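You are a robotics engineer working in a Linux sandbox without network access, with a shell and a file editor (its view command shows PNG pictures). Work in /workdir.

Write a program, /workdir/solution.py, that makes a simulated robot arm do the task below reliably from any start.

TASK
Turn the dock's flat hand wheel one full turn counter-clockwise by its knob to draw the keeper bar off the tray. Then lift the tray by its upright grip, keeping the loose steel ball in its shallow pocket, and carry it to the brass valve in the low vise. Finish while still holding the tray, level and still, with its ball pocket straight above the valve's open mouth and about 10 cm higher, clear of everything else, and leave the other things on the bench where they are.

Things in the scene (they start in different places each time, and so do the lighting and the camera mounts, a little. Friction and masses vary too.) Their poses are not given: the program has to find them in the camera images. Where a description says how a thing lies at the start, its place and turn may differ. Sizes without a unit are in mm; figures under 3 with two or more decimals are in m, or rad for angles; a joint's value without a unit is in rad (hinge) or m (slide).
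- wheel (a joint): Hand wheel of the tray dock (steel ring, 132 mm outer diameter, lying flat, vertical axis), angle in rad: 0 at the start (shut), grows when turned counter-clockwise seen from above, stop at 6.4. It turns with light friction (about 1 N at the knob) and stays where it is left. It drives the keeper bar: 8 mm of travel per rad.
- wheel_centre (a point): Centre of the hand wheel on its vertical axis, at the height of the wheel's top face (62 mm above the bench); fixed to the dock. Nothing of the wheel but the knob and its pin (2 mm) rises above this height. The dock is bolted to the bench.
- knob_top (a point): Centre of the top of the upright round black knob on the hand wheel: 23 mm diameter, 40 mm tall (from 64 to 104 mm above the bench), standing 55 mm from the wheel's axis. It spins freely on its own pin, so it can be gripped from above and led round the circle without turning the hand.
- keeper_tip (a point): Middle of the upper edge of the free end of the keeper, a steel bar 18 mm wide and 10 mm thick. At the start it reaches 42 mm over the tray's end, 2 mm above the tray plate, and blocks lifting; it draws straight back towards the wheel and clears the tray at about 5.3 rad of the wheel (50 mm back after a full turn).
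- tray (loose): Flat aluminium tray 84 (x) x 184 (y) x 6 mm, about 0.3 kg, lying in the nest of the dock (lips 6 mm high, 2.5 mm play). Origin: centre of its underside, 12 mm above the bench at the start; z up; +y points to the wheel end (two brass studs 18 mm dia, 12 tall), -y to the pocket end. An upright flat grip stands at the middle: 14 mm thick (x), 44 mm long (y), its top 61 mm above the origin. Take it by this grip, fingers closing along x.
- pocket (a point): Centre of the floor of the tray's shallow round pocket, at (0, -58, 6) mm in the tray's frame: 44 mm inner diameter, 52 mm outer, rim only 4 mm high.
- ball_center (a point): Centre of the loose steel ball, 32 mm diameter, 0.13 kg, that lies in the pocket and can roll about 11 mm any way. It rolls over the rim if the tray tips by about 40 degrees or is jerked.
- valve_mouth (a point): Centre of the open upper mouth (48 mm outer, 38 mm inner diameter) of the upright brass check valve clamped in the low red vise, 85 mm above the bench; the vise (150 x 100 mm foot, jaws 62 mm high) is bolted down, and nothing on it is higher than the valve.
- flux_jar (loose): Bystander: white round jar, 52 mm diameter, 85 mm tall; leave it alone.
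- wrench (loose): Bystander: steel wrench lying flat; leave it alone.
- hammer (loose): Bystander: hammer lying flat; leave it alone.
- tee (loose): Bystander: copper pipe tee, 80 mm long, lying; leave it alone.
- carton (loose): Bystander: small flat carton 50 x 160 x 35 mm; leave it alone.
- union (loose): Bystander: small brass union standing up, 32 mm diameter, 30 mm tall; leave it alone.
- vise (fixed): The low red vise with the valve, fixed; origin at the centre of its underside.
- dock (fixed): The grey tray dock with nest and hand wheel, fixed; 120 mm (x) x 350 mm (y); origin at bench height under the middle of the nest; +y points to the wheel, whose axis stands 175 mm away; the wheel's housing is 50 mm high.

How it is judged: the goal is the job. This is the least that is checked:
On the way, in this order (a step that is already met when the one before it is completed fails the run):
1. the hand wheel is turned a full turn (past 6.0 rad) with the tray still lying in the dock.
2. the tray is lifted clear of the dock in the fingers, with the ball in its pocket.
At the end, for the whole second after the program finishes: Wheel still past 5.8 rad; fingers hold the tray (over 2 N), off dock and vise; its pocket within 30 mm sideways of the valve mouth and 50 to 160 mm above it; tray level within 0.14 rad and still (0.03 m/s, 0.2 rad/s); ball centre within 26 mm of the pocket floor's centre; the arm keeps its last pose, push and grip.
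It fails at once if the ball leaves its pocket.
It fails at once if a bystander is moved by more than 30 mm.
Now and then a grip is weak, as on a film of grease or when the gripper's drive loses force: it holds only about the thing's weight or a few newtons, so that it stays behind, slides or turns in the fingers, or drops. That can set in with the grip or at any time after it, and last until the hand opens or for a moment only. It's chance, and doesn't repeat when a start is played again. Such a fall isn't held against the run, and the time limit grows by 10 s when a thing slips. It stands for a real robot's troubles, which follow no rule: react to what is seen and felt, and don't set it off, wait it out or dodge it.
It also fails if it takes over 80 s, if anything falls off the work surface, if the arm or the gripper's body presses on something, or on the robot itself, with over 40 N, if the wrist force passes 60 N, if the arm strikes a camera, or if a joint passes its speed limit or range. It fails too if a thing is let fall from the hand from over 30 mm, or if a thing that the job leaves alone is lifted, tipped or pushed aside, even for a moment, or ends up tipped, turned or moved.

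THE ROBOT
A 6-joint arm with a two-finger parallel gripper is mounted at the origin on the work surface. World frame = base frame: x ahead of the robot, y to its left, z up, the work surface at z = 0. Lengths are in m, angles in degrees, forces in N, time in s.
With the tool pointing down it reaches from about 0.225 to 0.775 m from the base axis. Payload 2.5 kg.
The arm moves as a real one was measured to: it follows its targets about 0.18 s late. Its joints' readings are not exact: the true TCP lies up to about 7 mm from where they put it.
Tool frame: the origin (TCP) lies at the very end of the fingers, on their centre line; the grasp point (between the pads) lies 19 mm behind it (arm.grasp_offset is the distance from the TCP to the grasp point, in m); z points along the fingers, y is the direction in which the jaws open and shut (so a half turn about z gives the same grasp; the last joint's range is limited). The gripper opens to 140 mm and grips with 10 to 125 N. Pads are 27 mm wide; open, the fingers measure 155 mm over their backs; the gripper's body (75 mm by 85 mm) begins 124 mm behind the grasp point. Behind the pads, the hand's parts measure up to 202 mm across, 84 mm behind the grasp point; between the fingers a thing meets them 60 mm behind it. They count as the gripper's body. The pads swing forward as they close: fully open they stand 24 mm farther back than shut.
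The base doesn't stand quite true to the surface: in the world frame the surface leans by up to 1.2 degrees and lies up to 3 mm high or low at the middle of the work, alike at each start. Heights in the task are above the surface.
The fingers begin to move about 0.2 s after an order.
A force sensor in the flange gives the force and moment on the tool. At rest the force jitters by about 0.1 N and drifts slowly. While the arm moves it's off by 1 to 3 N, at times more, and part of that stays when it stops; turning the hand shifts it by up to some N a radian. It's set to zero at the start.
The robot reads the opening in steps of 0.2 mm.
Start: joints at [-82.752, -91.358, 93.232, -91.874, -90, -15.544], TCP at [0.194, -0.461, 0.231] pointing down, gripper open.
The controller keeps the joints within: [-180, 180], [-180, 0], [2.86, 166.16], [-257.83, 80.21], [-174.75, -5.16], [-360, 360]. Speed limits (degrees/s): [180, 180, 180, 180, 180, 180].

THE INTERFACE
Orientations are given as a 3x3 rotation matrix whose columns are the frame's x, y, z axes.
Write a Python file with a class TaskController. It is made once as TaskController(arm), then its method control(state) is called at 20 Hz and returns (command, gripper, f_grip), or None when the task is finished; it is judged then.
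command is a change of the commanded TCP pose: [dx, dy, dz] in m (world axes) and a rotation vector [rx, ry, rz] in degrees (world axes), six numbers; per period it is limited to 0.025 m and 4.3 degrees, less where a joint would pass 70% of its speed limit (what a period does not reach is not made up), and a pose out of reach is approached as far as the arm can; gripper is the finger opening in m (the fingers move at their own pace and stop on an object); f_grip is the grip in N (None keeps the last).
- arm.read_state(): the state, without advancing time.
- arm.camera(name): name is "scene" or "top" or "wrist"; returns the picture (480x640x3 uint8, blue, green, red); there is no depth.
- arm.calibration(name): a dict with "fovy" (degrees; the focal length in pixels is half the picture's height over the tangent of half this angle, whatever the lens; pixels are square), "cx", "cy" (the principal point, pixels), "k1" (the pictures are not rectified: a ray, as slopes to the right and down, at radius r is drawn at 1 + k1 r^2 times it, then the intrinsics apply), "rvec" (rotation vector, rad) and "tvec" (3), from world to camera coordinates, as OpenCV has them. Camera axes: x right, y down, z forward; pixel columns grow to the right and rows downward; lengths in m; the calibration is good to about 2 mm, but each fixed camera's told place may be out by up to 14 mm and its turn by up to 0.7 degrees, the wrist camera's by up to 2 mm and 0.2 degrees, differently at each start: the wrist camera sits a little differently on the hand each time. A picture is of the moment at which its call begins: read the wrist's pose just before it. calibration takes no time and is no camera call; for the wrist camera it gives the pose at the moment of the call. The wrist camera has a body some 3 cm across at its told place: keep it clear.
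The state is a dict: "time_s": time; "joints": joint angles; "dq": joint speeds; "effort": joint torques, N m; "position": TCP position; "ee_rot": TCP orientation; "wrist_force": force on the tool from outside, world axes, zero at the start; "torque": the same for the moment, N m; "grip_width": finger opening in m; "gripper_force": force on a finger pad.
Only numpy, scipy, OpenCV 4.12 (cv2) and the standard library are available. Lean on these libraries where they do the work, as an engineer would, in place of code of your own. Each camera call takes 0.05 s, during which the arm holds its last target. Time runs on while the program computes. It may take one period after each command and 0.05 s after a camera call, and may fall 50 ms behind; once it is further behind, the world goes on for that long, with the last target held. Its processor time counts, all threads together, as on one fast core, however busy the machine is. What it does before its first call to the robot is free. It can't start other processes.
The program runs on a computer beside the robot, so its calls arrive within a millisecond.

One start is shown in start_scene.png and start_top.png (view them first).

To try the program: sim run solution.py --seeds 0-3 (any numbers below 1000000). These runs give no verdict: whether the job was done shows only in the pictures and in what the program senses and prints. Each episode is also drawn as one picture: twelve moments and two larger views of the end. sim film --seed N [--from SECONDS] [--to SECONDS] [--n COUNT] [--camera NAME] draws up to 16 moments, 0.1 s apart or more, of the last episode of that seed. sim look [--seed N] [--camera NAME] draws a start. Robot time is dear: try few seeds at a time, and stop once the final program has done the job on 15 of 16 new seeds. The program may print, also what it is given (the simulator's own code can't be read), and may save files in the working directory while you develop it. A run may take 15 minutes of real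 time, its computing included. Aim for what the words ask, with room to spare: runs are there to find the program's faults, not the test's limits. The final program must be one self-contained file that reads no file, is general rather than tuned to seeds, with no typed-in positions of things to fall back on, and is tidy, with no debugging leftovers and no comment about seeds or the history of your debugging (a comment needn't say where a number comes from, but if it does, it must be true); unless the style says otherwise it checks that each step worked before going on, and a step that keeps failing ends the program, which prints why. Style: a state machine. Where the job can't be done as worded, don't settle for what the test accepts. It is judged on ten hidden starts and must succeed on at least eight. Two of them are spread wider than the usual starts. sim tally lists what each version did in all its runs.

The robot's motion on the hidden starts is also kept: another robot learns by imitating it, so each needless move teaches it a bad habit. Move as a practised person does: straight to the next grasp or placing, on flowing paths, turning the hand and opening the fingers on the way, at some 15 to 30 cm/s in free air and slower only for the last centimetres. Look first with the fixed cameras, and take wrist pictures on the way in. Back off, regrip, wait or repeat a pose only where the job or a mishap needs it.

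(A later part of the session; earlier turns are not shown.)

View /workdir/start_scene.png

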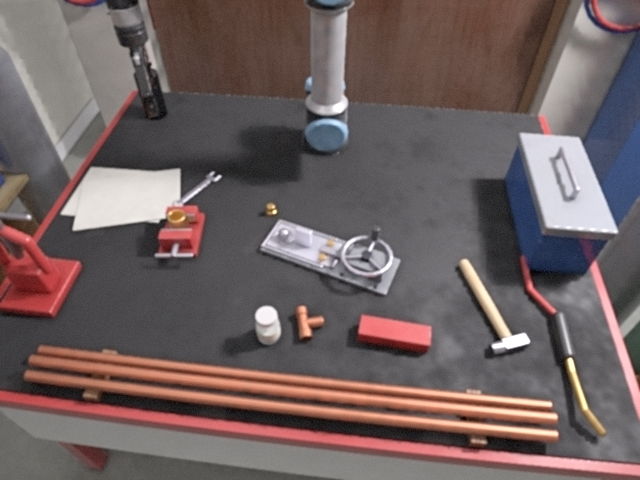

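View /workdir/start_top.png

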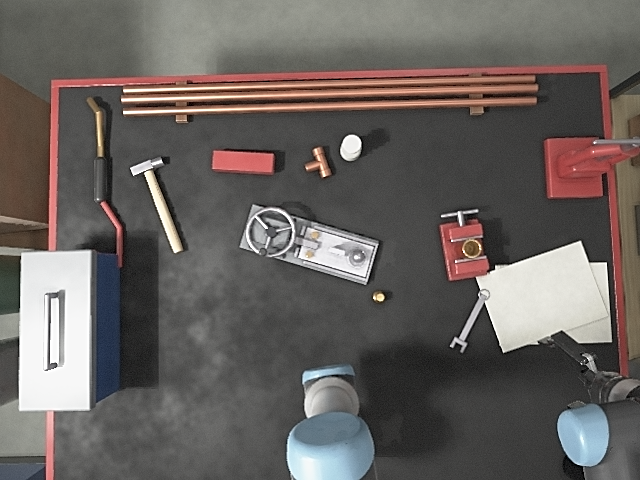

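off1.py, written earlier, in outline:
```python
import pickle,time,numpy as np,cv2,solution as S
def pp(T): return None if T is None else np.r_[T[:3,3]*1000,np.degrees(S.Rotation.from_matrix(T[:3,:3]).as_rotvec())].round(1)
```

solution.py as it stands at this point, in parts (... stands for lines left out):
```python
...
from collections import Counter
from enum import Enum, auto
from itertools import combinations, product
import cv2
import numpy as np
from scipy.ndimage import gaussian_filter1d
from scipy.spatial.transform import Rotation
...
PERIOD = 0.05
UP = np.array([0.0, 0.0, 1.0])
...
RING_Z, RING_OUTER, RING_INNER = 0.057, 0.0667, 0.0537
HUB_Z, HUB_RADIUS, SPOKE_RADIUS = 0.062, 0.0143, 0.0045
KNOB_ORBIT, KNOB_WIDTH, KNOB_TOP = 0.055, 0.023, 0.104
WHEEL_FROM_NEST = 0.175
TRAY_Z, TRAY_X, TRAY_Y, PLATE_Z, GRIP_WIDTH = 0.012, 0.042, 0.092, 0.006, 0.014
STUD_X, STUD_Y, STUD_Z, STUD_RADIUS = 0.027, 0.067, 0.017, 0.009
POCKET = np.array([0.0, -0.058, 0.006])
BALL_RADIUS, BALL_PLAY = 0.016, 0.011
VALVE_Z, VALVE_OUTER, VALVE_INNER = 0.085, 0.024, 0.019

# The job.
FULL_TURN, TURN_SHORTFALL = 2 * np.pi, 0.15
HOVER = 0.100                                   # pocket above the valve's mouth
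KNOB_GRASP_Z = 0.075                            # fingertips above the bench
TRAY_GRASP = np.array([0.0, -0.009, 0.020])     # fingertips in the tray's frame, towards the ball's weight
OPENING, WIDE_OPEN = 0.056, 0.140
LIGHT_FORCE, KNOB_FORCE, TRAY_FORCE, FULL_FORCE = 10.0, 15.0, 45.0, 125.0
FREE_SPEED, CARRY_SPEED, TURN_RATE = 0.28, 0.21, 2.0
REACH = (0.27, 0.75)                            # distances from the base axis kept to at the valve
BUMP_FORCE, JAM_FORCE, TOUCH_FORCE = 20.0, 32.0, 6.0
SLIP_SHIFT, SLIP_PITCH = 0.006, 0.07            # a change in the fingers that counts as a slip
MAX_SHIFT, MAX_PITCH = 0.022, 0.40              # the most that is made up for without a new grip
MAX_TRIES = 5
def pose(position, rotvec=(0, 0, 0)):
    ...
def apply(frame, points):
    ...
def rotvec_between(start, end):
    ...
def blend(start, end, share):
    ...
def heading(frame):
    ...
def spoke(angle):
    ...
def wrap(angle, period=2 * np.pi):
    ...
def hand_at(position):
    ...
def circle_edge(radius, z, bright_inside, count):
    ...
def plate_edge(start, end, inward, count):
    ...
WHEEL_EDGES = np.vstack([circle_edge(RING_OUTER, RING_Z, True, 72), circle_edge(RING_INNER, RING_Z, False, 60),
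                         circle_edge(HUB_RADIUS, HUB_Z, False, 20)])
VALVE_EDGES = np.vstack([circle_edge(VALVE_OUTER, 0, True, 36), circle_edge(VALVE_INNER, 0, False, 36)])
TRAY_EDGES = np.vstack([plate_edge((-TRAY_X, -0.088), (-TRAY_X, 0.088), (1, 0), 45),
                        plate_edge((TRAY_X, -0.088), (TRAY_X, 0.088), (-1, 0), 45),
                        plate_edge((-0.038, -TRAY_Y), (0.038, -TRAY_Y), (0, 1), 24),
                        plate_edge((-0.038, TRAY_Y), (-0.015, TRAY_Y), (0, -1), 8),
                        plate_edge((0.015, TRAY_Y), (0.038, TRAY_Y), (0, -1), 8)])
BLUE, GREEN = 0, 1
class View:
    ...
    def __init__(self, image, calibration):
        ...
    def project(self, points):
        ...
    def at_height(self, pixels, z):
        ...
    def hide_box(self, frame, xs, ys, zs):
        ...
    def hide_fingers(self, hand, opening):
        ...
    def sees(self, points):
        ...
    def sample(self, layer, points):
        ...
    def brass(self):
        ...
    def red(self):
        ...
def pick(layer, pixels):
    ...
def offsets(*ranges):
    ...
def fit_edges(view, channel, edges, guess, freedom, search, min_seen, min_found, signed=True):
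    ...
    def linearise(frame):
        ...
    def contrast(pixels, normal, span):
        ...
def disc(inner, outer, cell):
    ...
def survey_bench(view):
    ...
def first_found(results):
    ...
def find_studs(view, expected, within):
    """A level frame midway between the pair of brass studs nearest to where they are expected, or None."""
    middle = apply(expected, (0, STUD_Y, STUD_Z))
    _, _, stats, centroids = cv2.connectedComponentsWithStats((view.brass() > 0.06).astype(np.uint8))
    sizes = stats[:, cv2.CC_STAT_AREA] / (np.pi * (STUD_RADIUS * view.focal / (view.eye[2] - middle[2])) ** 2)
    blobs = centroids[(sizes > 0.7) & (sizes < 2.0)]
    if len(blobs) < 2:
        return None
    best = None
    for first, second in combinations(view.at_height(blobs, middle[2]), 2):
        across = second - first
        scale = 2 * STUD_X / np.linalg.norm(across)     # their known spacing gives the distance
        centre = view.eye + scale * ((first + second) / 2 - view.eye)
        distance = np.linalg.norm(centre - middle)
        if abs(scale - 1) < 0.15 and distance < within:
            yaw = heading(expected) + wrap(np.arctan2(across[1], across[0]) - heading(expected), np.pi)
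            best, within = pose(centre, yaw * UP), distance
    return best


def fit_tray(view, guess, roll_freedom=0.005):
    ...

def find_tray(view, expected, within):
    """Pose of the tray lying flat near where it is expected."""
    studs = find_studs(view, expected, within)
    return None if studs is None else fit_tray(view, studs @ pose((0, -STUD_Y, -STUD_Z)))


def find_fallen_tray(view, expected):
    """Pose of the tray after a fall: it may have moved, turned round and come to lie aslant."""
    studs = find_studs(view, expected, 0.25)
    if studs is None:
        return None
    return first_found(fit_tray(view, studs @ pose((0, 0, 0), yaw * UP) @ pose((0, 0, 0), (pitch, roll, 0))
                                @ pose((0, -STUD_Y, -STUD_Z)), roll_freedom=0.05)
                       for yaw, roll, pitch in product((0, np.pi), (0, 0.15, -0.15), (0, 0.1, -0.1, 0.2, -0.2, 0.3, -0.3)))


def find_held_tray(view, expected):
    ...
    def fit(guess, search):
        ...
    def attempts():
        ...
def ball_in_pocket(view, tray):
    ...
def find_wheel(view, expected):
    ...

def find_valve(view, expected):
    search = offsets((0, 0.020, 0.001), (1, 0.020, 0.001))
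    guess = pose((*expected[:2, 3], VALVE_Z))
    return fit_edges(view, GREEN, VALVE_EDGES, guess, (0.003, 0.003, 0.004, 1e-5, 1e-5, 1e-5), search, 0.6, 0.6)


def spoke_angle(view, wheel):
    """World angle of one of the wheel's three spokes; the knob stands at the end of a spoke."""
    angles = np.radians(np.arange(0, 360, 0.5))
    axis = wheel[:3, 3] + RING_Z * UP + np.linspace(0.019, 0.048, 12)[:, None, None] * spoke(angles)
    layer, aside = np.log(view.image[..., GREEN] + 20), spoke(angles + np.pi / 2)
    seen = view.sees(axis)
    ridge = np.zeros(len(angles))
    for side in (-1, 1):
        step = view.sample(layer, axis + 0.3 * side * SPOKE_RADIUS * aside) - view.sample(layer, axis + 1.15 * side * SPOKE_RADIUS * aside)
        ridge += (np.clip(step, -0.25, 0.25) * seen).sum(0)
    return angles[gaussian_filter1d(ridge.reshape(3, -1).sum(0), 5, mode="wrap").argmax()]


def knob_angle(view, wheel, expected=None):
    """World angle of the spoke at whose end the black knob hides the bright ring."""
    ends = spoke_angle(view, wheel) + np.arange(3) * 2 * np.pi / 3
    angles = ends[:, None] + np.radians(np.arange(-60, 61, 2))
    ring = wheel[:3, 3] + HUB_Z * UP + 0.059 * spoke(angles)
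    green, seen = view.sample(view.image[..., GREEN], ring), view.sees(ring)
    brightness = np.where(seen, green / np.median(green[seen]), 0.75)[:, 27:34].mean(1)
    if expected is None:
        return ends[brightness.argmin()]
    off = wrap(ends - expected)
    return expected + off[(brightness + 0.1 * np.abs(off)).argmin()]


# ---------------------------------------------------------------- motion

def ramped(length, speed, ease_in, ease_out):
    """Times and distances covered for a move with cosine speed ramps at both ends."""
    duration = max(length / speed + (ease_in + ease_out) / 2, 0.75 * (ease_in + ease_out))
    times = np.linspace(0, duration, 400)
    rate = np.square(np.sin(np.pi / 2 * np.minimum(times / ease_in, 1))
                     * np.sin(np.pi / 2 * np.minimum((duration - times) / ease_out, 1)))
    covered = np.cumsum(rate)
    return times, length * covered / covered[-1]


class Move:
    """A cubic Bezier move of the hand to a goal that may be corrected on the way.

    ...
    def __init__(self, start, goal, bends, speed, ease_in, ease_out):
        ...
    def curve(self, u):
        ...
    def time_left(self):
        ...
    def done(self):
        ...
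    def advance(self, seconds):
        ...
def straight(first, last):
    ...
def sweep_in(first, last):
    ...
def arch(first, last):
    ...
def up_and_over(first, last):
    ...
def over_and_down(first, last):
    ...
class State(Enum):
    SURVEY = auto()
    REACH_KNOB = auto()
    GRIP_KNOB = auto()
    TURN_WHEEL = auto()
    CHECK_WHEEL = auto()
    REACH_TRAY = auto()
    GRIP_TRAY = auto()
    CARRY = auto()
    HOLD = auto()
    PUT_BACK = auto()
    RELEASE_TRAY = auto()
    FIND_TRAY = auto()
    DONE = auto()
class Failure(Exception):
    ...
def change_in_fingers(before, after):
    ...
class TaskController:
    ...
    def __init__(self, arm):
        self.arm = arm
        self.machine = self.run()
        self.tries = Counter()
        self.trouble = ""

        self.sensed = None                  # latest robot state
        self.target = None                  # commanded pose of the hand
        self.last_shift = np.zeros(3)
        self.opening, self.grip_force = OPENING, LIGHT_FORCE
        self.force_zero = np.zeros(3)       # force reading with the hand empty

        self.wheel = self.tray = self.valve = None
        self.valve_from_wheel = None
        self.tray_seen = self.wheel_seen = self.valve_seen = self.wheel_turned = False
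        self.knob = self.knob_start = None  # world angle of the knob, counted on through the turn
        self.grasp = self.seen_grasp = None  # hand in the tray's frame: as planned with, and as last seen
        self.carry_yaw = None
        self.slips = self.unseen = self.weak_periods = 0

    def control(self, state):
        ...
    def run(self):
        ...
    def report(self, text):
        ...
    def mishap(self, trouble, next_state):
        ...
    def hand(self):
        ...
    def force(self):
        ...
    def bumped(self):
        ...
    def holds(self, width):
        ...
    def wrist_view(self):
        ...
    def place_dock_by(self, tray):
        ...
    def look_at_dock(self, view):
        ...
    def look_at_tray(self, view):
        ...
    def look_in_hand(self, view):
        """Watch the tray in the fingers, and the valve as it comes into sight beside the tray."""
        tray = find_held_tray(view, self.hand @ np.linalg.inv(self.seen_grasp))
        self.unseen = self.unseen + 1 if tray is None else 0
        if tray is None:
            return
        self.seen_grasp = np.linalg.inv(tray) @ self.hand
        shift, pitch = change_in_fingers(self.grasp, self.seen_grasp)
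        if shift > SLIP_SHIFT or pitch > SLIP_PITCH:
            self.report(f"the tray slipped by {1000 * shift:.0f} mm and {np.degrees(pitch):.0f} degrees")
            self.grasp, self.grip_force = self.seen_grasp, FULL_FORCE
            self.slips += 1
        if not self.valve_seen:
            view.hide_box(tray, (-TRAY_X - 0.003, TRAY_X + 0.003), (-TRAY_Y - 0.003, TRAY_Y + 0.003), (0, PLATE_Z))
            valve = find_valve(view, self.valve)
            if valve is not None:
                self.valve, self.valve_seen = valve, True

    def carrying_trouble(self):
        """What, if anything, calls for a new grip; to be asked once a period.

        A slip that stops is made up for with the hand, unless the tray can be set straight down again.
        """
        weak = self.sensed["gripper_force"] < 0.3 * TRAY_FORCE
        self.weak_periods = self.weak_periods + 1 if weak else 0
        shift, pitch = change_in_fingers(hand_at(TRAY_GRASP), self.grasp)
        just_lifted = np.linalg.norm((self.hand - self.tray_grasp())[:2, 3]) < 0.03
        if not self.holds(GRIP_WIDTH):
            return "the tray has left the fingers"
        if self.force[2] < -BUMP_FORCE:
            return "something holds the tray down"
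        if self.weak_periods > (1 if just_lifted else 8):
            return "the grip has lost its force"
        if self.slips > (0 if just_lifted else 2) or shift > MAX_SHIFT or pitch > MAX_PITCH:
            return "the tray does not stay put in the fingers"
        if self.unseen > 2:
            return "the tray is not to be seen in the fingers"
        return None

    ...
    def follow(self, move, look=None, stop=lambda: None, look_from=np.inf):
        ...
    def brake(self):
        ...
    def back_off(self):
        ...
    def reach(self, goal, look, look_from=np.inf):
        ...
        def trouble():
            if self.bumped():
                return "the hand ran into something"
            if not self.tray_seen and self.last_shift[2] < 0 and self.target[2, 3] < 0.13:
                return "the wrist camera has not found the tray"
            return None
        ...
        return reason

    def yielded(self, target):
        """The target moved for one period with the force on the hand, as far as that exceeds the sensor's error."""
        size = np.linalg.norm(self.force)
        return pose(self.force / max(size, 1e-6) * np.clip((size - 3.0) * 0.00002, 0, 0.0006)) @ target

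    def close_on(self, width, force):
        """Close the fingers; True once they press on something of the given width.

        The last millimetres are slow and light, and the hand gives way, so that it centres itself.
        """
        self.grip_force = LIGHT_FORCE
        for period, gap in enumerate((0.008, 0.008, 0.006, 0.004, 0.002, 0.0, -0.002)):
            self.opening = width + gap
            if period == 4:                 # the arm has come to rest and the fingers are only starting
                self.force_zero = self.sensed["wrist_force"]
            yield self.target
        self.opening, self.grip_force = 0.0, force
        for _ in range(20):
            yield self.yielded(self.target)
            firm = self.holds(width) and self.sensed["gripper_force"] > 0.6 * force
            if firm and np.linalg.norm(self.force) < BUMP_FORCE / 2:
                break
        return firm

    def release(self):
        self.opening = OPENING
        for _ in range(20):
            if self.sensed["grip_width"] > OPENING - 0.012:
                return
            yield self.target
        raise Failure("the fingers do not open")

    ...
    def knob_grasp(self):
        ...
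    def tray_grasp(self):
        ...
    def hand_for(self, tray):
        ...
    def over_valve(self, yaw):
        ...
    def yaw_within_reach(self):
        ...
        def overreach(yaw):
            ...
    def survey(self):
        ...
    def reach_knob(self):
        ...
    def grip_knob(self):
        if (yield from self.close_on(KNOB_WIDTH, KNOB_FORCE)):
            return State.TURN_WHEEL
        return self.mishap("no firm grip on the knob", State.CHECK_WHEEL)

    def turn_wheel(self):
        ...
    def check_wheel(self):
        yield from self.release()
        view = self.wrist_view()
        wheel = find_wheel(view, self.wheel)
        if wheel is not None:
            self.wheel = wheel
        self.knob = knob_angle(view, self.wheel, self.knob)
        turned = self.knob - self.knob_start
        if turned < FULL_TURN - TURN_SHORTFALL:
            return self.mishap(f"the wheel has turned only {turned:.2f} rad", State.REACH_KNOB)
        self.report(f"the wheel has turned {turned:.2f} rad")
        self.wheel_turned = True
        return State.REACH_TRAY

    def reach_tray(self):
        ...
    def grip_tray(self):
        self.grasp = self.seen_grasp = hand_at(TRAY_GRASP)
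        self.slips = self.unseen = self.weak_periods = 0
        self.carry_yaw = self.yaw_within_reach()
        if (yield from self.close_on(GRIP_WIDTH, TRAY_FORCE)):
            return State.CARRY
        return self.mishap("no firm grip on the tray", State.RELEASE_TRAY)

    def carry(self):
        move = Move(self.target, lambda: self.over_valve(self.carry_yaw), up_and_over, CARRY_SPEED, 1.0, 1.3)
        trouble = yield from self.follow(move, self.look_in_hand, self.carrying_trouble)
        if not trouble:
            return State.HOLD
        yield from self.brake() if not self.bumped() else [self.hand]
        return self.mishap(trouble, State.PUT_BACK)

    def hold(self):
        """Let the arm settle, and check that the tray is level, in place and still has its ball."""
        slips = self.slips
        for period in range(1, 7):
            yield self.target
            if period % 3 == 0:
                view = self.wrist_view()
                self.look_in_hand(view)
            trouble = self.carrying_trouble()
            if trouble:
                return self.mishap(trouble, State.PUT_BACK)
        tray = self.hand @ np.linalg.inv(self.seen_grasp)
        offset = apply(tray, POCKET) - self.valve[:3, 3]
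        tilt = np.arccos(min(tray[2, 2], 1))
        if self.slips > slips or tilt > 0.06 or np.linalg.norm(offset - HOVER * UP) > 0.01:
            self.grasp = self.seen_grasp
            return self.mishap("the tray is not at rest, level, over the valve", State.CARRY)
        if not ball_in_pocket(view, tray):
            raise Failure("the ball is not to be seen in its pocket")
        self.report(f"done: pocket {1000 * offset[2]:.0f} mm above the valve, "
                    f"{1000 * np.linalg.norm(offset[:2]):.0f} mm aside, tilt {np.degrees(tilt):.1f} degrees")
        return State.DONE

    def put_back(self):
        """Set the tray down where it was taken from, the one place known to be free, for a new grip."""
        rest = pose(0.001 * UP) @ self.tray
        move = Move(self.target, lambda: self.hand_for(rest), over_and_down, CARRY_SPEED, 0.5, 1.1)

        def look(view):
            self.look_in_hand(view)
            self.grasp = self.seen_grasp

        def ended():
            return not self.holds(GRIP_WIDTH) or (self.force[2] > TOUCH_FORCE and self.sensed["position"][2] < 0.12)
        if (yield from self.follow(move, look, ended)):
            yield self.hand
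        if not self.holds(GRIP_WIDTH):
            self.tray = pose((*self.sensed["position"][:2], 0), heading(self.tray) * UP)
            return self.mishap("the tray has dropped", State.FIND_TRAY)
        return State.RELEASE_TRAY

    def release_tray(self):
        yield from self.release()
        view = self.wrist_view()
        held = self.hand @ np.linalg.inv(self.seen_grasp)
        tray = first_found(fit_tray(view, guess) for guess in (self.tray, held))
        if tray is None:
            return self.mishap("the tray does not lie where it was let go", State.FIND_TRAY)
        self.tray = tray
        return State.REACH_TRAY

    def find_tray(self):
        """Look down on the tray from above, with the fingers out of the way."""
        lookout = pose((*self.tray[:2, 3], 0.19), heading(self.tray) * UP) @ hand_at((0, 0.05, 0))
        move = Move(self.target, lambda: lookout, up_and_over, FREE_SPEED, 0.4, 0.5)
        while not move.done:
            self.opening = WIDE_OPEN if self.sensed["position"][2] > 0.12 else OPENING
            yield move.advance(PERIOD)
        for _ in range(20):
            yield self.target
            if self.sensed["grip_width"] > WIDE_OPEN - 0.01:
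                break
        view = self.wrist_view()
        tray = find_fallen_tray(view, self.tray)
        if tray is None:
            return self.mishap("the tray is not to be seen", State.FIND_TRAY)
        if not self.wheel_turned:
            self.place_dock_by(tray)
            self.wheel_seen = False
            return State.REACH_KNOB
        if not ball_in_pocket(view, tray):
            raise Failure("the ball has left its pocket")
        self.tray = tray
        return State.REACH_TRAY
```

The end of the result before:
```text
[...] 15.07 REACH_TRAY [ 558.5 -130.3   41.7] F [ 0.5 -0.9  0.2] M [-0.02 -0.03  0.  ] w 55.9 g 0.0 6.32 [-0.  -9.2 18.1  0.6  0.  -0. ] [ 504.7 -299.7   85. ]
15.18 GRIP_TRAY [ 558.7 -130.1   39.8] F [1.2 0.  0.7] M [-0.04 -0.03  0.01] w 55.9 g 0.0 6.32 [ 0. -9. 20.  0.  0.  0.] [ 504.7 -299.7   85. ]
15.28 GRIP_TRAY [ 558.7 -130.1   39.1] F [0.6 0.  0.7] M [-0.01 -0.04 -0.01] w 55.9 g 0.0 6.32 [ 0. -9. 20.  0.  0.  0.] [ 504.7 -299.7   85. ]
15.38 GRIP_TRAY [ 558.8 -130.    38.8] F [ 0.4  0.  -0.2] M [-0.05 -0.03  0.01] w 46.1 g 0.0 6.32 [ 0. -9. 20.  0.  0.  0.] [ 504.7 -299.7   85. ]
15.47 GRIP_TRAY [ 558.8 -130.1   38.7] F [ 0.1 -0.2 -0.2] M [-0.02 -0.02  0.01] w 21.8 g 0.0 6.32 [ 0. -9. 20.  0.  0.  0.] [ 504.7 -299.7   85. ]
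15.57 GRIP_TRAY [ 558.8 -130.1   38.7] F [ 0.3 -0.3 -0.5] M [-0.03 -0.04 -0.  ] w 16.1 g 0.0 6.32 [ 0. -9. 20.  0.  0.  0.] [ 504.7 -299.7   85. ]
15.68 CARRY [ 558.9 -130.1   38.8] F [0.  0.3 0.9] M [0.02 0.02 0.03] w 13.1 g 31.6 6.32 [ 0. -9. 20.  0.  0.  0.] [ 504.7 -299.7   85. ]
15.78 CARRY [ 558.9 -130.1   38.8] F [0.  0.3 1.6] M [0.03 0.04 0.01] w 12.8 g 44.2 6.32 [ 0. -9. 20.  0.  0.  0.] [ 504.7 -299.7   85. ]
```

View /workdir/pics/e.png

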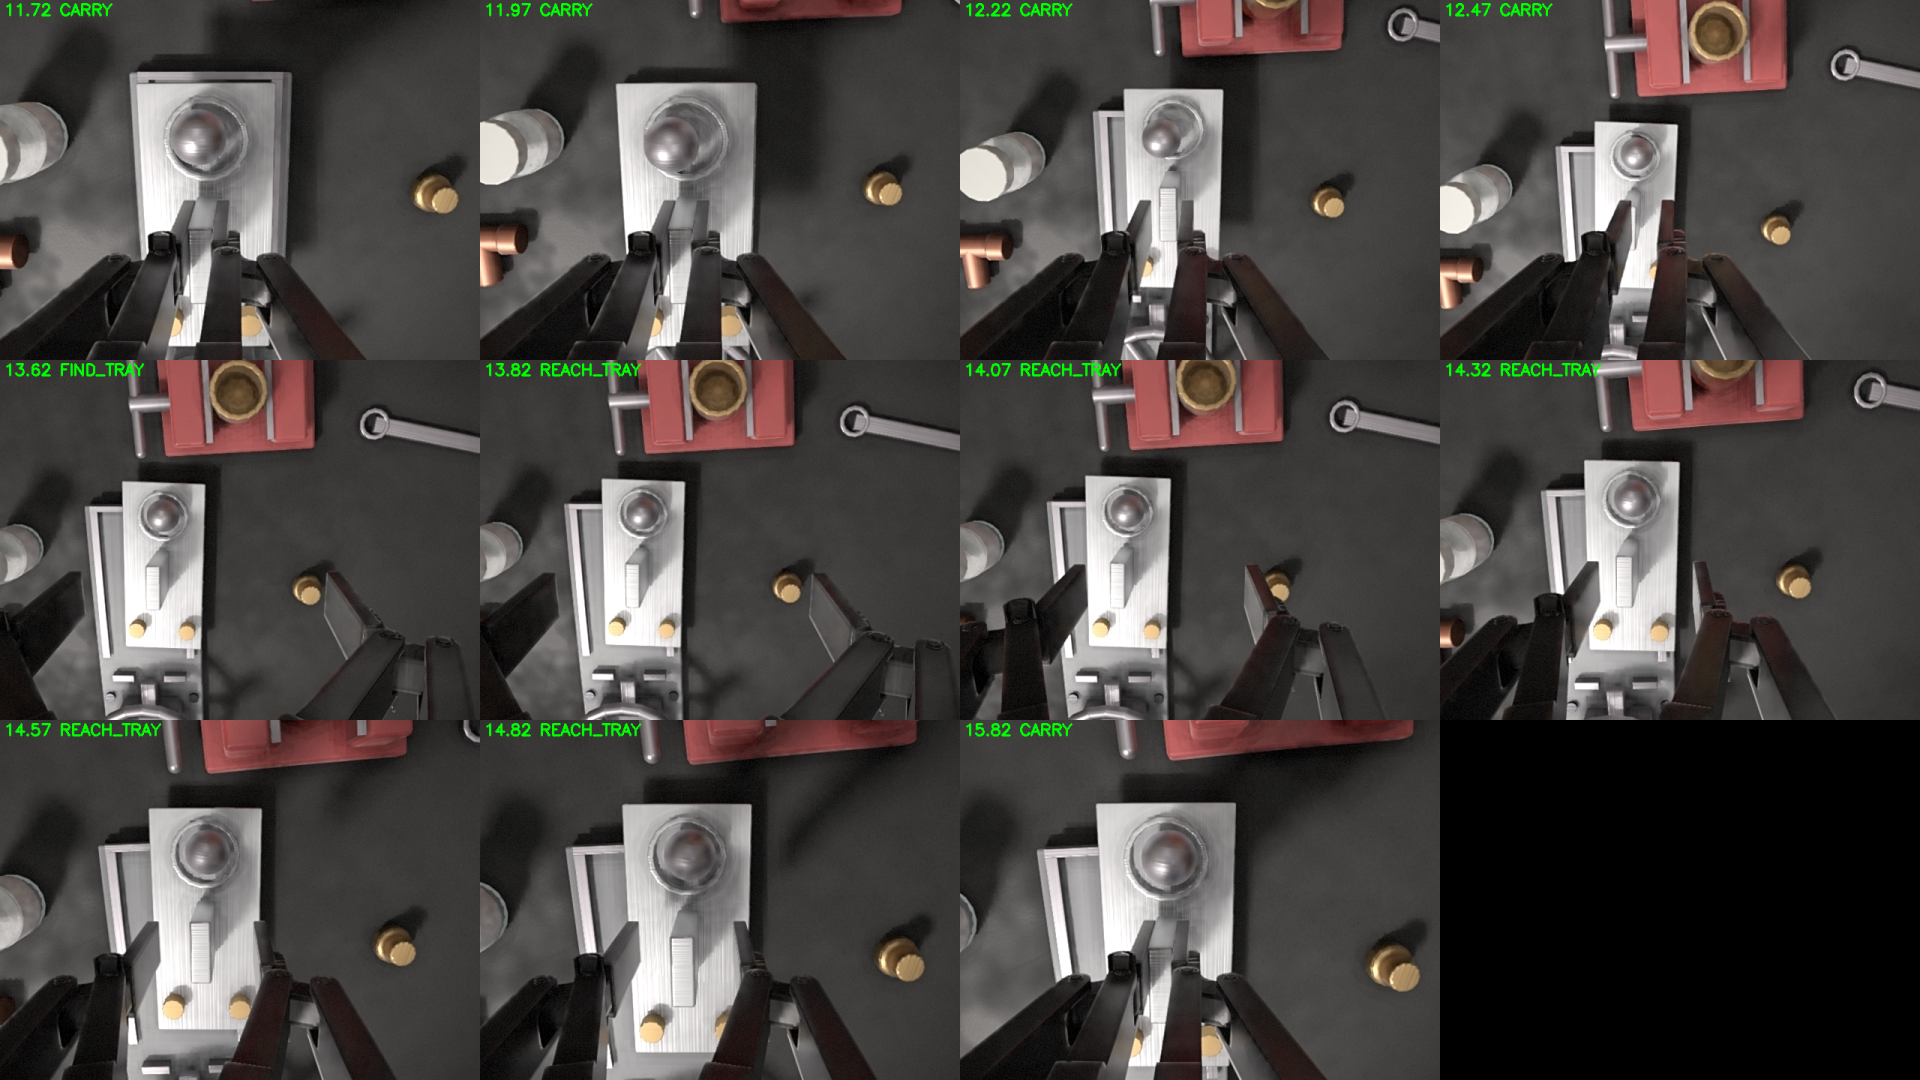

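```bash
cd /workdir; cat > off4.py <<'E'
from off1 import *
L,P=pickle.load(open('data/run1.pkl','rb'));ims=[]
for im,c,st,n,d in P[1:]:
    if 6.5<st['time_s']<8.5 or d['name']=='CHECK_WHEEL':
        v,H=mk((im,c,st));W=S.find_wheel(v,d['wheel']);W_=d['wheel'] if W is None else W
        a=S.knob_angle(v,W_,d['knob']);print(st['time_s'],pp(d['wheel']),pp(W),a-d['knob_start'])
        im=im.copy();im[v.clear==0,0]=160
        for q in v.project(np.vstack([S.apply(W_,S.WHEEL_EDGES[:,:3]),W_[:3,3]+.057*S.UP+np.linspace(0,.05,15)[:,None]*S.spoke(a)])):cv2.circle(im,tuple(np.round(q).astype(int).tolist()),1,(0,0,255),-1)
        ims.append(im)
ims+=[ims[0]*0]*(-len(ims)%3)
cv2.imwrite('pics/e.png',np.vstack([np.hstack(ims[i:i+3]) for i in range(0,len(ims),3)]))
E
python3 off4.py
```

View /workdir/pics/e.png

```text
6.8917 [494.1 317.6   6.5   0.    0.    5.8] None 1.6667894356545845
7.0917 [494.1 317.6   6.5   0.    0.    5.8] None 2.076941809873252
7.3417 [494.1 317.6   6.5   0.    0.    5.8] None 2.076941809873252
7.5917 [494.1 317.6   6.5   0.    0.    5.8] [492.8 316.2   7.2   0.   -0.    5.8] 2.076941809873252
7.8417 [492.8 316.2   7.2   0.   -0.    5.8] [492.8 316.1   7.6   0.   -0.    5.8] 2.076941809873252
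8.0917 [492.8 316.1   7.6   0.   -0.    5.8] None 2.076941809873252
12.0917 [492.8 316.1   7.6   0.   -0.    5.8] [494.2 317.7   6.8   0.    0.    5.8] 6.274458660919615
```

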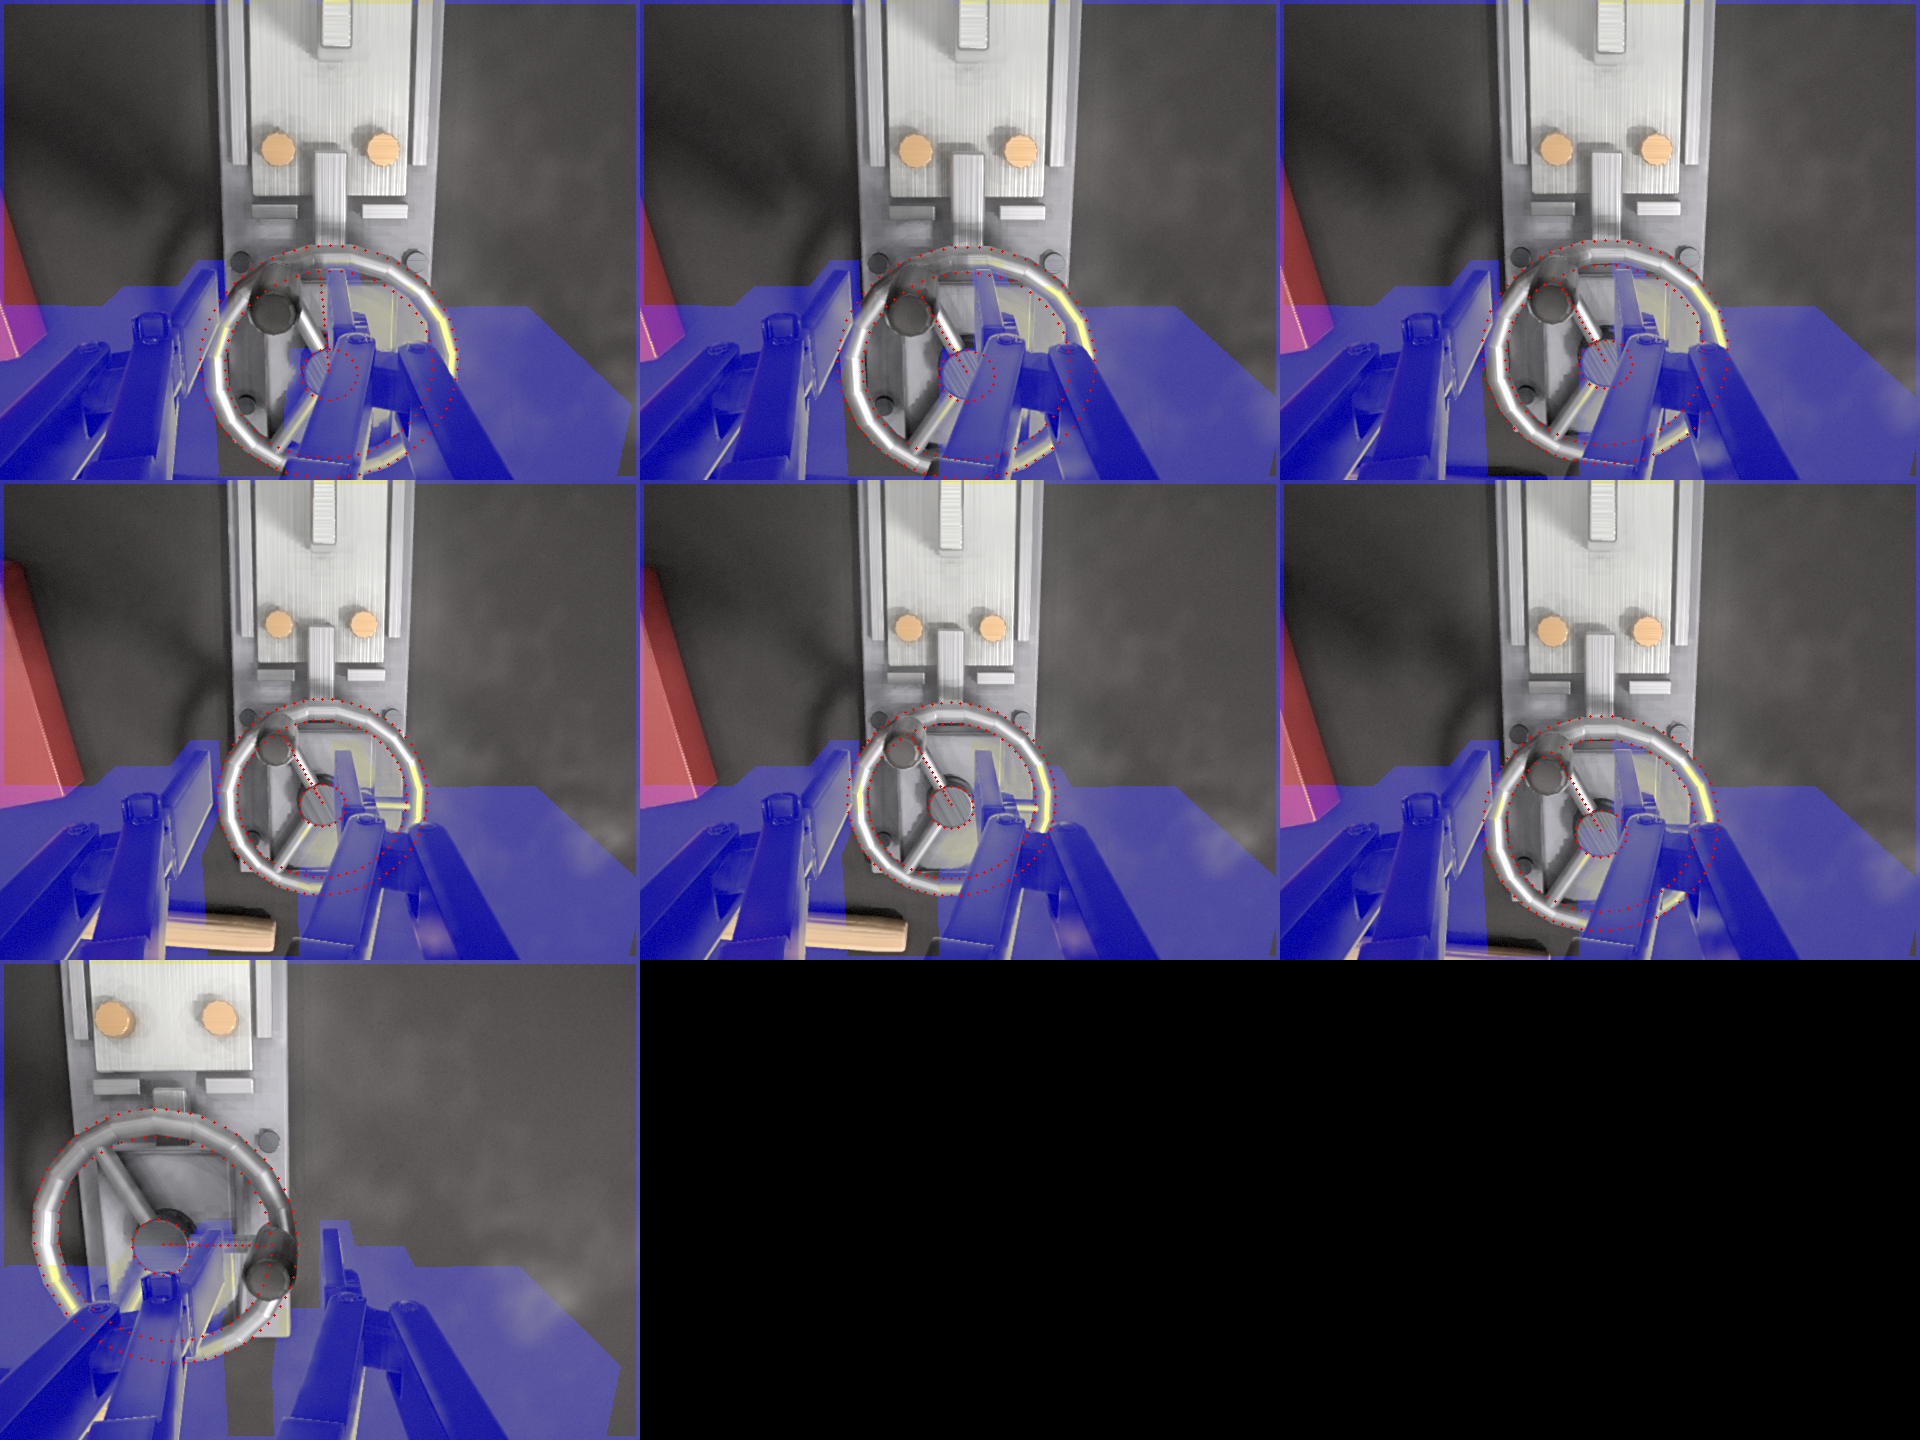

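```bash
cd /workdir; export OPENBLAS_NUM_THREADS=1; cat > off5.py <<'E'
from off1 import *
from solution import *
import glob
def parts(view,wheel):
    angles=np.radians(np.arange(360.));out=spoke(angles);aside=spoke(angles+np.pi/2);layer=np.log(view.image[...,1]+20)
    def step(p,d,lim,signed): 
        r=view.sample(layer,p-d)-view.sample(layer,p+d)
        return (np.clip(r if signed else np.abs(r),-lim,lim)*view.sees(p)).mean(0)/lim
    axis=wheel[:3,3]+RING_Z*UP+np.linspace(.019,.048,12)[:,None,None]*out
    sp=sum(step(axis+s*.72*SPOKE_RADIUS*aside,s*.42*SPOKE_RADIUS*aside,.25,True) for s in(-1,1))/2
    sp=gaussian_filter1d(np.tile(sp.reshape(3,-1).mean(0),3),2.5,mode='wrap')
    rim=spoke(np.linspace(0,2*np.pi,24,endpoint=False))[:,None]
    top=wheel[:3,3]+KNOB_ORBIT*out+KNOB_TOP*UP
    ed=gaussian_filter1d(step(top+.0115*rim,-.0015*rim+0*top,.3,True),1,mode='wrap')
    body=wheel[:3,3]+KNOB_ORBIT*out+np.linspace(.064,.104,24)[:,None,None]*UP+.008*rim[(np.arange(24)*7)%24]
    g=view.sample(layer,body);seen=view.sees(body);m=np.median(g[seen]);dk=(np.clip((m-g)/.5,-1,1)*seen).mean(0)
    return angles,sp,ed,dk
if __name__=='__main__':
 for f in sorted(glob.glob('data/run*.pkl')):
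  L,P=pickle.load(open(f,'rb'))
  for im,c,st,n,d in P:
    if n=='top': v=View(im,c);W=survey_bench(v)[0]
    elif d['name'] in('REACH_KNOB','CHECK_WHEEL','REACH_TRAY') and st['time_s']<13:
        v,H=mk((im,c,st));W=find_wheel(v,d['wheel'])
        if W is None and not(6<st['time_s']<8.3 and 'run1.' in f): continue
        W=d['wheel'] if W is None else W
    else: continue
    a,sp,ed,dk=parts(v,W);t=heading(W)+np.pi+(2.08 if 'run1.' in f and 6<st['time_s']<9 else 0)
    tot=sp+ed+.5*dk;far=np.abs(wrap(a-t))>.25
    print(f[5:-4],'%5.2f'%st['time_s'],n,np.array([wrap(a[sp.argmax()]-t,2*np.pi/3),wrap(a[ed.argmax()]-t),wrap(a[dk.argmax()]-t),wrap(a[tot.argmax()]-t)]).round(2),'%.2f %.2f'%(tot[~far].max(),tot[far].max()),np.round([x[~far].max() for x in(sp,ed,dk)],2))
E
python3 off5.py
```

```text
run0  0.00 top [-0.    1.71  0.    0.03] 1.27 0.61 [0.66 0.41 0.72]
run0  3.29 wrist [0.01 0.32 0.03 0.06] 0.84 0.36 [0.1  0.43 0.7 ]
run0  3.54 wrist [0.01 0.06 0.03 0.06] 0.86 0.35 [0.25 0.4  0.64]
run0  3.79 wrist [0.01 0.06 0.03 0.06] 0.81 0.42 [0.21 0.42 0.53]
run0  4.04 wrist [-0.01  0.06  0.04  0.04] 0.96 0.38 [0.29 0.47 0.65]
run0  9.14 wrist [-0.01  0.04  0.03  0.04] 1.11 0.48 [0.24 0.59 0.69]
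run0  9.39 wrist [-0.01  0.06  0.03  0.04] 1.01 0.38 [0.28 0.5  0.68]
run0  9.64 wrist [-0.01  0.31  0.03  0.04] 0.78 0.43 [0.17 0.41 0.65]
run1  0.00 top [-0.    1.68  0.03  0.03] 1.03 0.60 [0.6  0.35 0.6 ]
run1  3.49 wrist [0.   0.05 0.05 0.05] 1.02 0.46 [0.3  0.56 0.55]
run1  3.74 wrist [0.   0.06 0.04 0.06] 0.85 0.47 [0.33 0.41 0.46]
run1  3.99 wrist [-0.01  0.07  0.06  0.06] 0.96 0.47 [0.35 0.45 0.6 ]
run1  6.89 wrist [-0.03  1.1   0.02 -0.05] 0.59 0.14 [0.09 0.23 0.61]
run1  7.09 wrist [-0.02  1.08  0.02 -0.05] 0.61 0.24 [0.19 0.22 0.57]
run1  7.34 wrist [-0.02  1.13  0.02 -0.03] 0.67 0.37 [0.19 0.27 0.52]
run1  7.59 wrist [-0.02 -0.02  0.04 -0.02] 0.97 0.72 [0.36 0.35 0.6 ]
run1  7.84 wrist [-0.02 -0.03  0.05 -0.03] 0.81 0.71 [0.41 0.31 0.37]
run1  8.09 wrist [ 0.   -0.03  0.04 -0.02] 0.80 0.42 [0.3  0.34 0.44]
run1 12.09 wrist [-0.01  0.06  0.02  0.06] 1.01 0.38 [0.26 0.54 0.71]
run1 12.29 wrist [0.   0.06 0.04 0.04] 1.04 0.43 [0.3  0.53 0.63]
run1 12.54 wrist [-0.01  0.06  0.06  0.06] 0.97 0.48 [0.33 0.46 0.63]
run1 12.79 wrist [-0.01  0.32  0.04  0.06] 0.83 0.43 [0.24 0.42 0.65]
run2  0.00 top [-0.    0.65  0.26  0.02] 0.98 0.73 [ 0.67 -0.05  0.77]
run2  3.33 wrist [-0.    0.51  0.09  0.03] 0.92 0.71 [0.42 0.3  0.63]
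run2  3.58 wrist [-0.    0.49  0.09  0.03] 0.87 0.58 [0.46 0.21 0.6 ]
run2  3.83 wrist [-0.    0.5   0.24  0.03] 0.76 0.52 [0.42 0.16 0.63]
run2  8.97 wrist [-0.    0.63  0.24  0.03] 0.86 0.53 [0.28 0.3  0.73]
run2  9.18 wrist [-0.    0.5   0.24  0.03] 0.86 0.68 [0.34 0.27 0.67]
run2  9.43 wrist [-0.02  0.5   0.24  0.03] 0.81 0.59 [0.4  0.21 0.65]
run2  9.68 wrist [-0.02  1.5   0.09  0.03] 0.65 0.61 [0.35 0.3  0.7 ]
run3  0.00 top [-0.   -0.4   0.1   0.02] 0.87 0.79 [0.78 0.02 0.74]
run3  2.77 wrist [0.01 0.5  0.1  0.03] 0.86 0.75 [0.4  0.24 0.61]
run3  3.02 wrist [0.02 0.54 0.24 0.05] 0.67 0.55 [0.46 0.03 0.61]
run3  3.27 wrist [0.02 0.57 0.26 0.03] 0.73 0.49 [0.44 0.07 0.65]
run3  8.43 wrist [0.03 0.63 0.26 0.05] 0.78 0.47 [0.3  0.18 0.75]
run3  8.62 wrist [0.03 0.61 0.26 0.05] 0.80 0.46 [0.34 0.17 0.69]
run3  8.88 wrist [0.02 0.59 0.26 0.05] 0.74 0.51 [0.43 0.08 0.65]
run3  9.12 wrist [-0.    1.53  0.1   0.59] 0.58 0.60 [0.36 0.27 0.64]
run4  0.00 top [-0.02  0.49  0.03  0.02] 1.34 0.64 [0.64 0.47 0.81]
run4  3.02 wrist [-0.02  0.05 -0.04  0.03] 0.96 0.48 [0.38 0.41 0.72]
run4  3.27 wrist [-0.02  0.05 -0.02  0.03] 0.88 0.48 [0.4  0.37 0.64]
run4  3.52 wrist [-0.02  2.69 -0.02  0.03] 0.62 0.52 [0.32 0.17 0.62]
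run4  8.68 wrist [-0.02  2.58 -0.06  0.03] 0.68 0.53 [0.25 0.24 0.69]
run4  8.88 wrist [-0.02  2.6  -0.04  0.03] 0.63 0.54 [0.31 0.19 0.63]
run4  9.12 wrist [-0.04  2.67 -0.04  0.03] 0.60 0.57 [0.35 0.17 0.63]
run4  9.38 wrist [-0.02  0.07 -1.42  0.05] 0.87 0.47 [0.29 0.49 0.66]
```

```bash
cd /workdir; export OPENBLAS_NUM_THREADS=1; python3 - <<'E'
s=open('solution.py').read()
a=s.index("def spoke_angle");b=s.index("# ---------------------------------------------------------------- motion")
s=s[:a]+'''def knob_angle(view, wheel, expected=None):
    """World angle of the knob: a dark upright body at the end of one of the wheel's three bright spokes."""
    angles = np.radians(np.arange(0, 360, 0.5))
    out, aside = spoke(angles), SPOKE_RADIUS * spoke(angles + np.pi / 2)
    layer = np.log(view.image[..., GREEN] + 20)

    axis = wheel[:3, 3] + RING_Z * UP + np.linspace(0.019, 0.048, 12)[:, None, None] * out
    ridge = sum(np.clip(view.sample(layer, axis + 0.3 * side * aside) - view.sample(layer, axis + 1.15 * side * aside),
                        -0.25, 0.25) for side in (-1, 1)) * view.sees(axis)
    spokes = gaussian_filter1d(np.tile(ridge.reshape(-1, len(angles) // 3).mean(0), 3), 5, mode="wrap")

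    inside = 0.008 * spoke(2.4 * np.arange(24)) + np.linspace(HUB_Z, KNOB_TOP, 24)[:, None] * UP
    body = wheel[:3, 3] + KNOB_ORBIT * out + inside[:, None]
    level, seen = view.sample(layer, body), view.sees(body)
    darkness = np.mean(np.clip(np.median(level[seen]) - level, -0.5, 0.5) * seen, 0) if seen.any() else 0

    if expected is None:
        return angles[np.argmax(spokes + 0.3 * darkness)]
    off = wrap(angles - expected)
    return expected + off[np.argmax(spokes + 0.3 * darkness - 0.06 * np.minimum(np.abs(off), 1))]


'''+s[b:]

# ramps that shrink for short moves
s=s.replace('''    duration = max(length / speed + (ease_in + ease_out) / 2, 0.75 * (ease_in + ease_out))
''','''    scale = np.clip(np.sqrt(length / (speed * (ease_in + ease_out) / 2)), 0.2, 1)   # short moves stay slower
    ease_in, ease_out = scale * ease_in, scale * ease_out
    duration = max(length / (scale * speed) + (ease_in + ease_out) / 2, ease_in + ease_out)
''')

a=s.index("    def close_on");b=s.index("    def release(")
s=s[:a]+'''    def close_on(self, width):
        """Close the fingers; True once they press on something of the given width.

        The grip is light, its last millimetres are slow and the hand gives way, so that it centres itself.
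        """
        self.grip_force = LIGHT_FORCE
        for period, gap in enumerate((0.008, 0.008, 0.005, 0.002, -0.001, -0.004)):
            self.opening = width + gap
            if period == 4:                 # the arm has come to rest and the fingers are only starting
                self.force_zero = self.sensed["wrist_force"]
            yield self.target
        self.opening = 0.0
        for _ in range(20):
            yield self.yielded(self.target)
            firm = self.holds(width) and self.sensed["gripper_force"] > 0.8 * LIGHT_FORCE
            if firm and np.linalg.norm(self.force) < BUMP_FORCE / 2:
                break
        return firm

'''+s[b:]
s=s.replace("LIGHT_FORCE, KNOB_FORCE, TRAY_FORCE, FULL_FORCE = 10.0, 15.0, 45.0, 125.0","LIGHT_FORCE, TRAY_FORCE, FULL_FORCE = 12.0, 45.0, 125.0")
s=s.replace("self.close_on(KNOB_WIDTH, KNOB_FORCE)","self.close_on(KNOB_WIDTH)")
s=s.replace("""self.close_on(GRIP_WIDTH, TRAY_FORCE)):
""","""self.close_on(GRIP_WIDTH)):
            self.grip_force = TRAY_FORCE
""")
s=s.replace("< 0.3 * TRAY_FORCE","< 0.6 * LIGHT_FORCE")

# last seen tray pose vs. the place it was taken from
s=s.replace("        self.seen_grasp = np.linalg.inv(tray) @ self.hand\n","        self.tray, self.seen_grasp = tray, np.linalg.inv(tray) @ self.hand\n")
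s=s.replace("        self.carry_yaw = None\n","        self.taken_from = self.carry_yaw = None\n")
s=s.replace("        self.carry_yaw = self.yaw_within_reach()\n","        self.taken_from, self.carry_yaw = self.tray, self.yaw_within_reach()\n")
s=s.replace("np.linalg.norm((self.hand - self.tray_grasp())[:2, 3]) < 0.03","np.linalg.norm(self.sensed[\"position\"][:2] - apply(self.taken_from, TRAY_GRASP)[:2]) < 0.03")
a=s.index("    def put_back");b=s.index("        view = self.wrist_view()\n        tray = find_fallen")
s=s[:a]+'''    def put_back(self):
        """Set the tray down where it was taken from, the one place known to be free, for a new grip."""
        def look(view):
            self.look_in_hand(view)
            self.grasp = self.seen_grasp

        def dropped():
            return not self.holds(GRIP_WIDTH) or (self.unseen > 1 and self.sensed["gripper_force"] < 1.0)

        def ended():
            return dropped() or self.force[2] > (TOUCH_FORCE if self.sensed["position"][2] < 0.12 else BUMP_FORCE)

        if not dropped():
            look(self.wrist_view())
            rest = pose(0.001 * UP) @ self.taken_from
            move = Move(self.target, lambda: self.hand_for(rest), over_and_down, CARRY_SPEED, 0.5, 1.1)
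            lifted = np.linalg.norm((self.tray - rest)[:3, 3]) > 0.004
            if lifted and (yield from self.follow(move, look, ended)):
                yield self.hand
        return self.mishap("the tray has dropped", State.FIND_TRAY) if dropped() else State.RELEASE_TRAY

    def release_tray(self):
        yield from self.release()
        view = self.wrist_view()
        tray = first_found(fit_tray(view, guess) for guess in (self.taken_from, self.tray))
        if tray is None:
            return self.mishap("the tray does not lie where it was let go", State.FIND_TRAY)
        self.tray = tray
        return State.REACH_TRAY

    def find_tray(self):
        """Look down on where the tray was last seen, with the fingers out of the way; each try from higher up."""
        again = self.tries[State.FIND_TRAY] - 1
        expected = pose((*self.tray[:2, 3], TRAY_Z), heading(self.tray) * UP)
        lookout = expected @ hand_at((0.02 * again * (-1) ** again, 0.04, 0.18 + 0.03 * again))
        lookout[:2, 3] *= min(1, REACH[1] / np.linalg.norm(lookout[:2, 3]))
        move = Move(self.target, lambda: lookout, up_and_over, FREE_SPEED, 0.4, 0.5)
        while not move.done:
            self.opening = WIDE_OPEN if self.sensed["position"][2] > 0.12 else OPENING
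            yield move.advance(PERIOD)
        self.opening = WIDE_OPEN
        for _ in range(20):
            yield self.target
            if self.sensed["grip_width"] > WIDE_OPEN - 0.01:
                break
'''+s[b:]
s=s.replace("find_fallen_tray(view, self.tray)","find_fallen_tray(view, expected)")
s=s.replace("abs(scale - 1) < 0.15","abs(scale - 1) < 0.25").replace("(sizes < 2.0)","(sizes < 2.4)")
s=s.replace("""        yield from self.brake() if not self.bumped() else [self.hand]
""","""        if self.bumped():
            yield self.hand
        else:
            yield from self.brake()
""")
s=s.replace("""        if self.unseen > 2:
""","""        if self.unseen > (0 if weak else 2):
""")
open('solution.py','w').write(s)
s=open('off5.py').read()
s=s[:s.index("    a,sp,ed,dk=parts")]+'''    t=heading(W)+np.pi+(2.08 if 'run1.' in f and 6<st['time_s']<9 else 0)
    print(f[5:-4],'%5.2f'%st['time_s'],n,np.round([wrap(knob_angle(v,W,e)-t) for e in(None,t,t+.4,t-.4,t+1.5)],2))
 for s in range(12):
    v=View(*pickle.load(open(f'data/s{s}.pkl','rb'))['top']);W=survey_bench(v)[0];print(round(wrap(knob_angle(v,W)-heading(W)-np.pi),2),end=' ')
'''
open('off6.py','w').write(s)
E
python3 off6.py
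```

```text
run0  0.00 top [0. 0. 0. 0. 0.]
run0  3.29 wrist [0.01 0.   0.01 0.   0.01]
run0  3.54 wrist [0.02 0.02 0.03 0.02 0.02]
run0  3.79 wrist [0.02 0.02 0.02 0.02 0.02]
run0  4.04 wrist [0.   0.   0.01 0.   0.  ]
run0  9.14 wrist [0.01 0.01 0.02 0.01 0.01]
run0  9.39 wrist [0.01 0.01 0.01 0.01 0.01]
run0  9.64 wrist [0.01 0.01 0.02 0.01 0.01]
run1  0.00 top [-0.01 -0.01 -0.01 -0.01 -0.01]
run1  3.49 wrist [0.   0.   0.01 0.   0.  ]
run1  3.74 wrist [0.01 0.01 0.01 0.01 0.01]
run1  3.99 wrist [0. 0. 0. 0. 0.]
run1  6.89 wrist [-0.03 -0.03 -0.03 -0.04  1.68]
run1  7.09 wrist [0.01 0.01 0.01 0.01 0.01]
run1  7.34 wrist [0.01 0.01 0.01 0.01 0.01]
run1  7.59 wrist [0.   0.   0.   0.   2.08]
run1  7.84 wrist [-0.01 -0.01 -0.01 -0.01  2.09]
run1  8.09 wrist [ 0.    0.    0.   -0.01  2.09]
run1 12.09 wrist [-0.01 -0.01 -0.01 -0.01 -0.01]
run1 12.29 wrist [0. 0. 0. 0. 0.]
run1 12.54 wrist [-0.01 -0.01 -0.01 -0.01 -0.01]
run1 12.79 wrist [ 0.    0.    0.   -0.01  0.  ]
run2  0.00 top [0.01 0.01 0.01 0.01 0.01]
run2  3.33 wrist [-0. -0. -0. -0. -0.]
run2  3.58 wrist [-0. -0. -0. -0. -0.]
run2  3.83 wrist [-0.01 -0.01 -0.01 -0.01 -0.01]
run2  8.97 wrist [ 0.01 -0.    0.01 -0.    0.01]
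run2  9.18 wrist [-0. -0. -0. -0. -0.]
run2  9.43 wrist [-0. -0. -0. -0. -0.]
run2  9.68 wrist [-0.01 -0.01 -0.01 -0.02 -0.01]
run3  0.00 top [0. 0. 0. 0. 0.]
run3  2.77 wrist [0.01 0.01 0.02 0.01 0.01]
run3  3.02 wrist [0.02 0.02 0.02 0.02 0.02]
run3  3.27 wrist [0.02 0.02 0.02 0.02 0.02]
run3  8.43 wrist [0.04 0.04 0.04 0.04 0.04]
run3  8.62 wrist [0.03 0.03 0.03 0.03 0.03]
run3  8.88 wrist [0.02 0.02 0.02 0.02 0.02]
run3  9.12 wrist [0.01 0.01 0.01 0.01 0.01]
run4  0.00 top [-0.01 -0.01 -0.01 -0.01 -0.01]
run4  3.02 wrist [-0.02 -0.01 -0.01 -0.02 -0.02]
run4  3.27 wrist [-0.02 -0.02 -0.02 -0.02 -0.02]
run4  3.52 wrist [-0.02 -0.01 -0.01 -0.02 -0.02]
run4  8.68 wrist [-0.03 -0.03 -0.03 -0.03 -0.03]
run4  8.88 wrist [-0.03 -0.02 -0.02 -0.03 -0.03]
run4  9.12 wrist [-0.03 -0.03 -0.03 -0.03 -0.03]
run4  9.38 wrist [-0.03 -0.03 -0.03 -0.03 -0.03]
0.0 -0.01 0.01 0.0 -0.01 0.01 0.0 0.02 0.01 0.01 0.0 0.02
```

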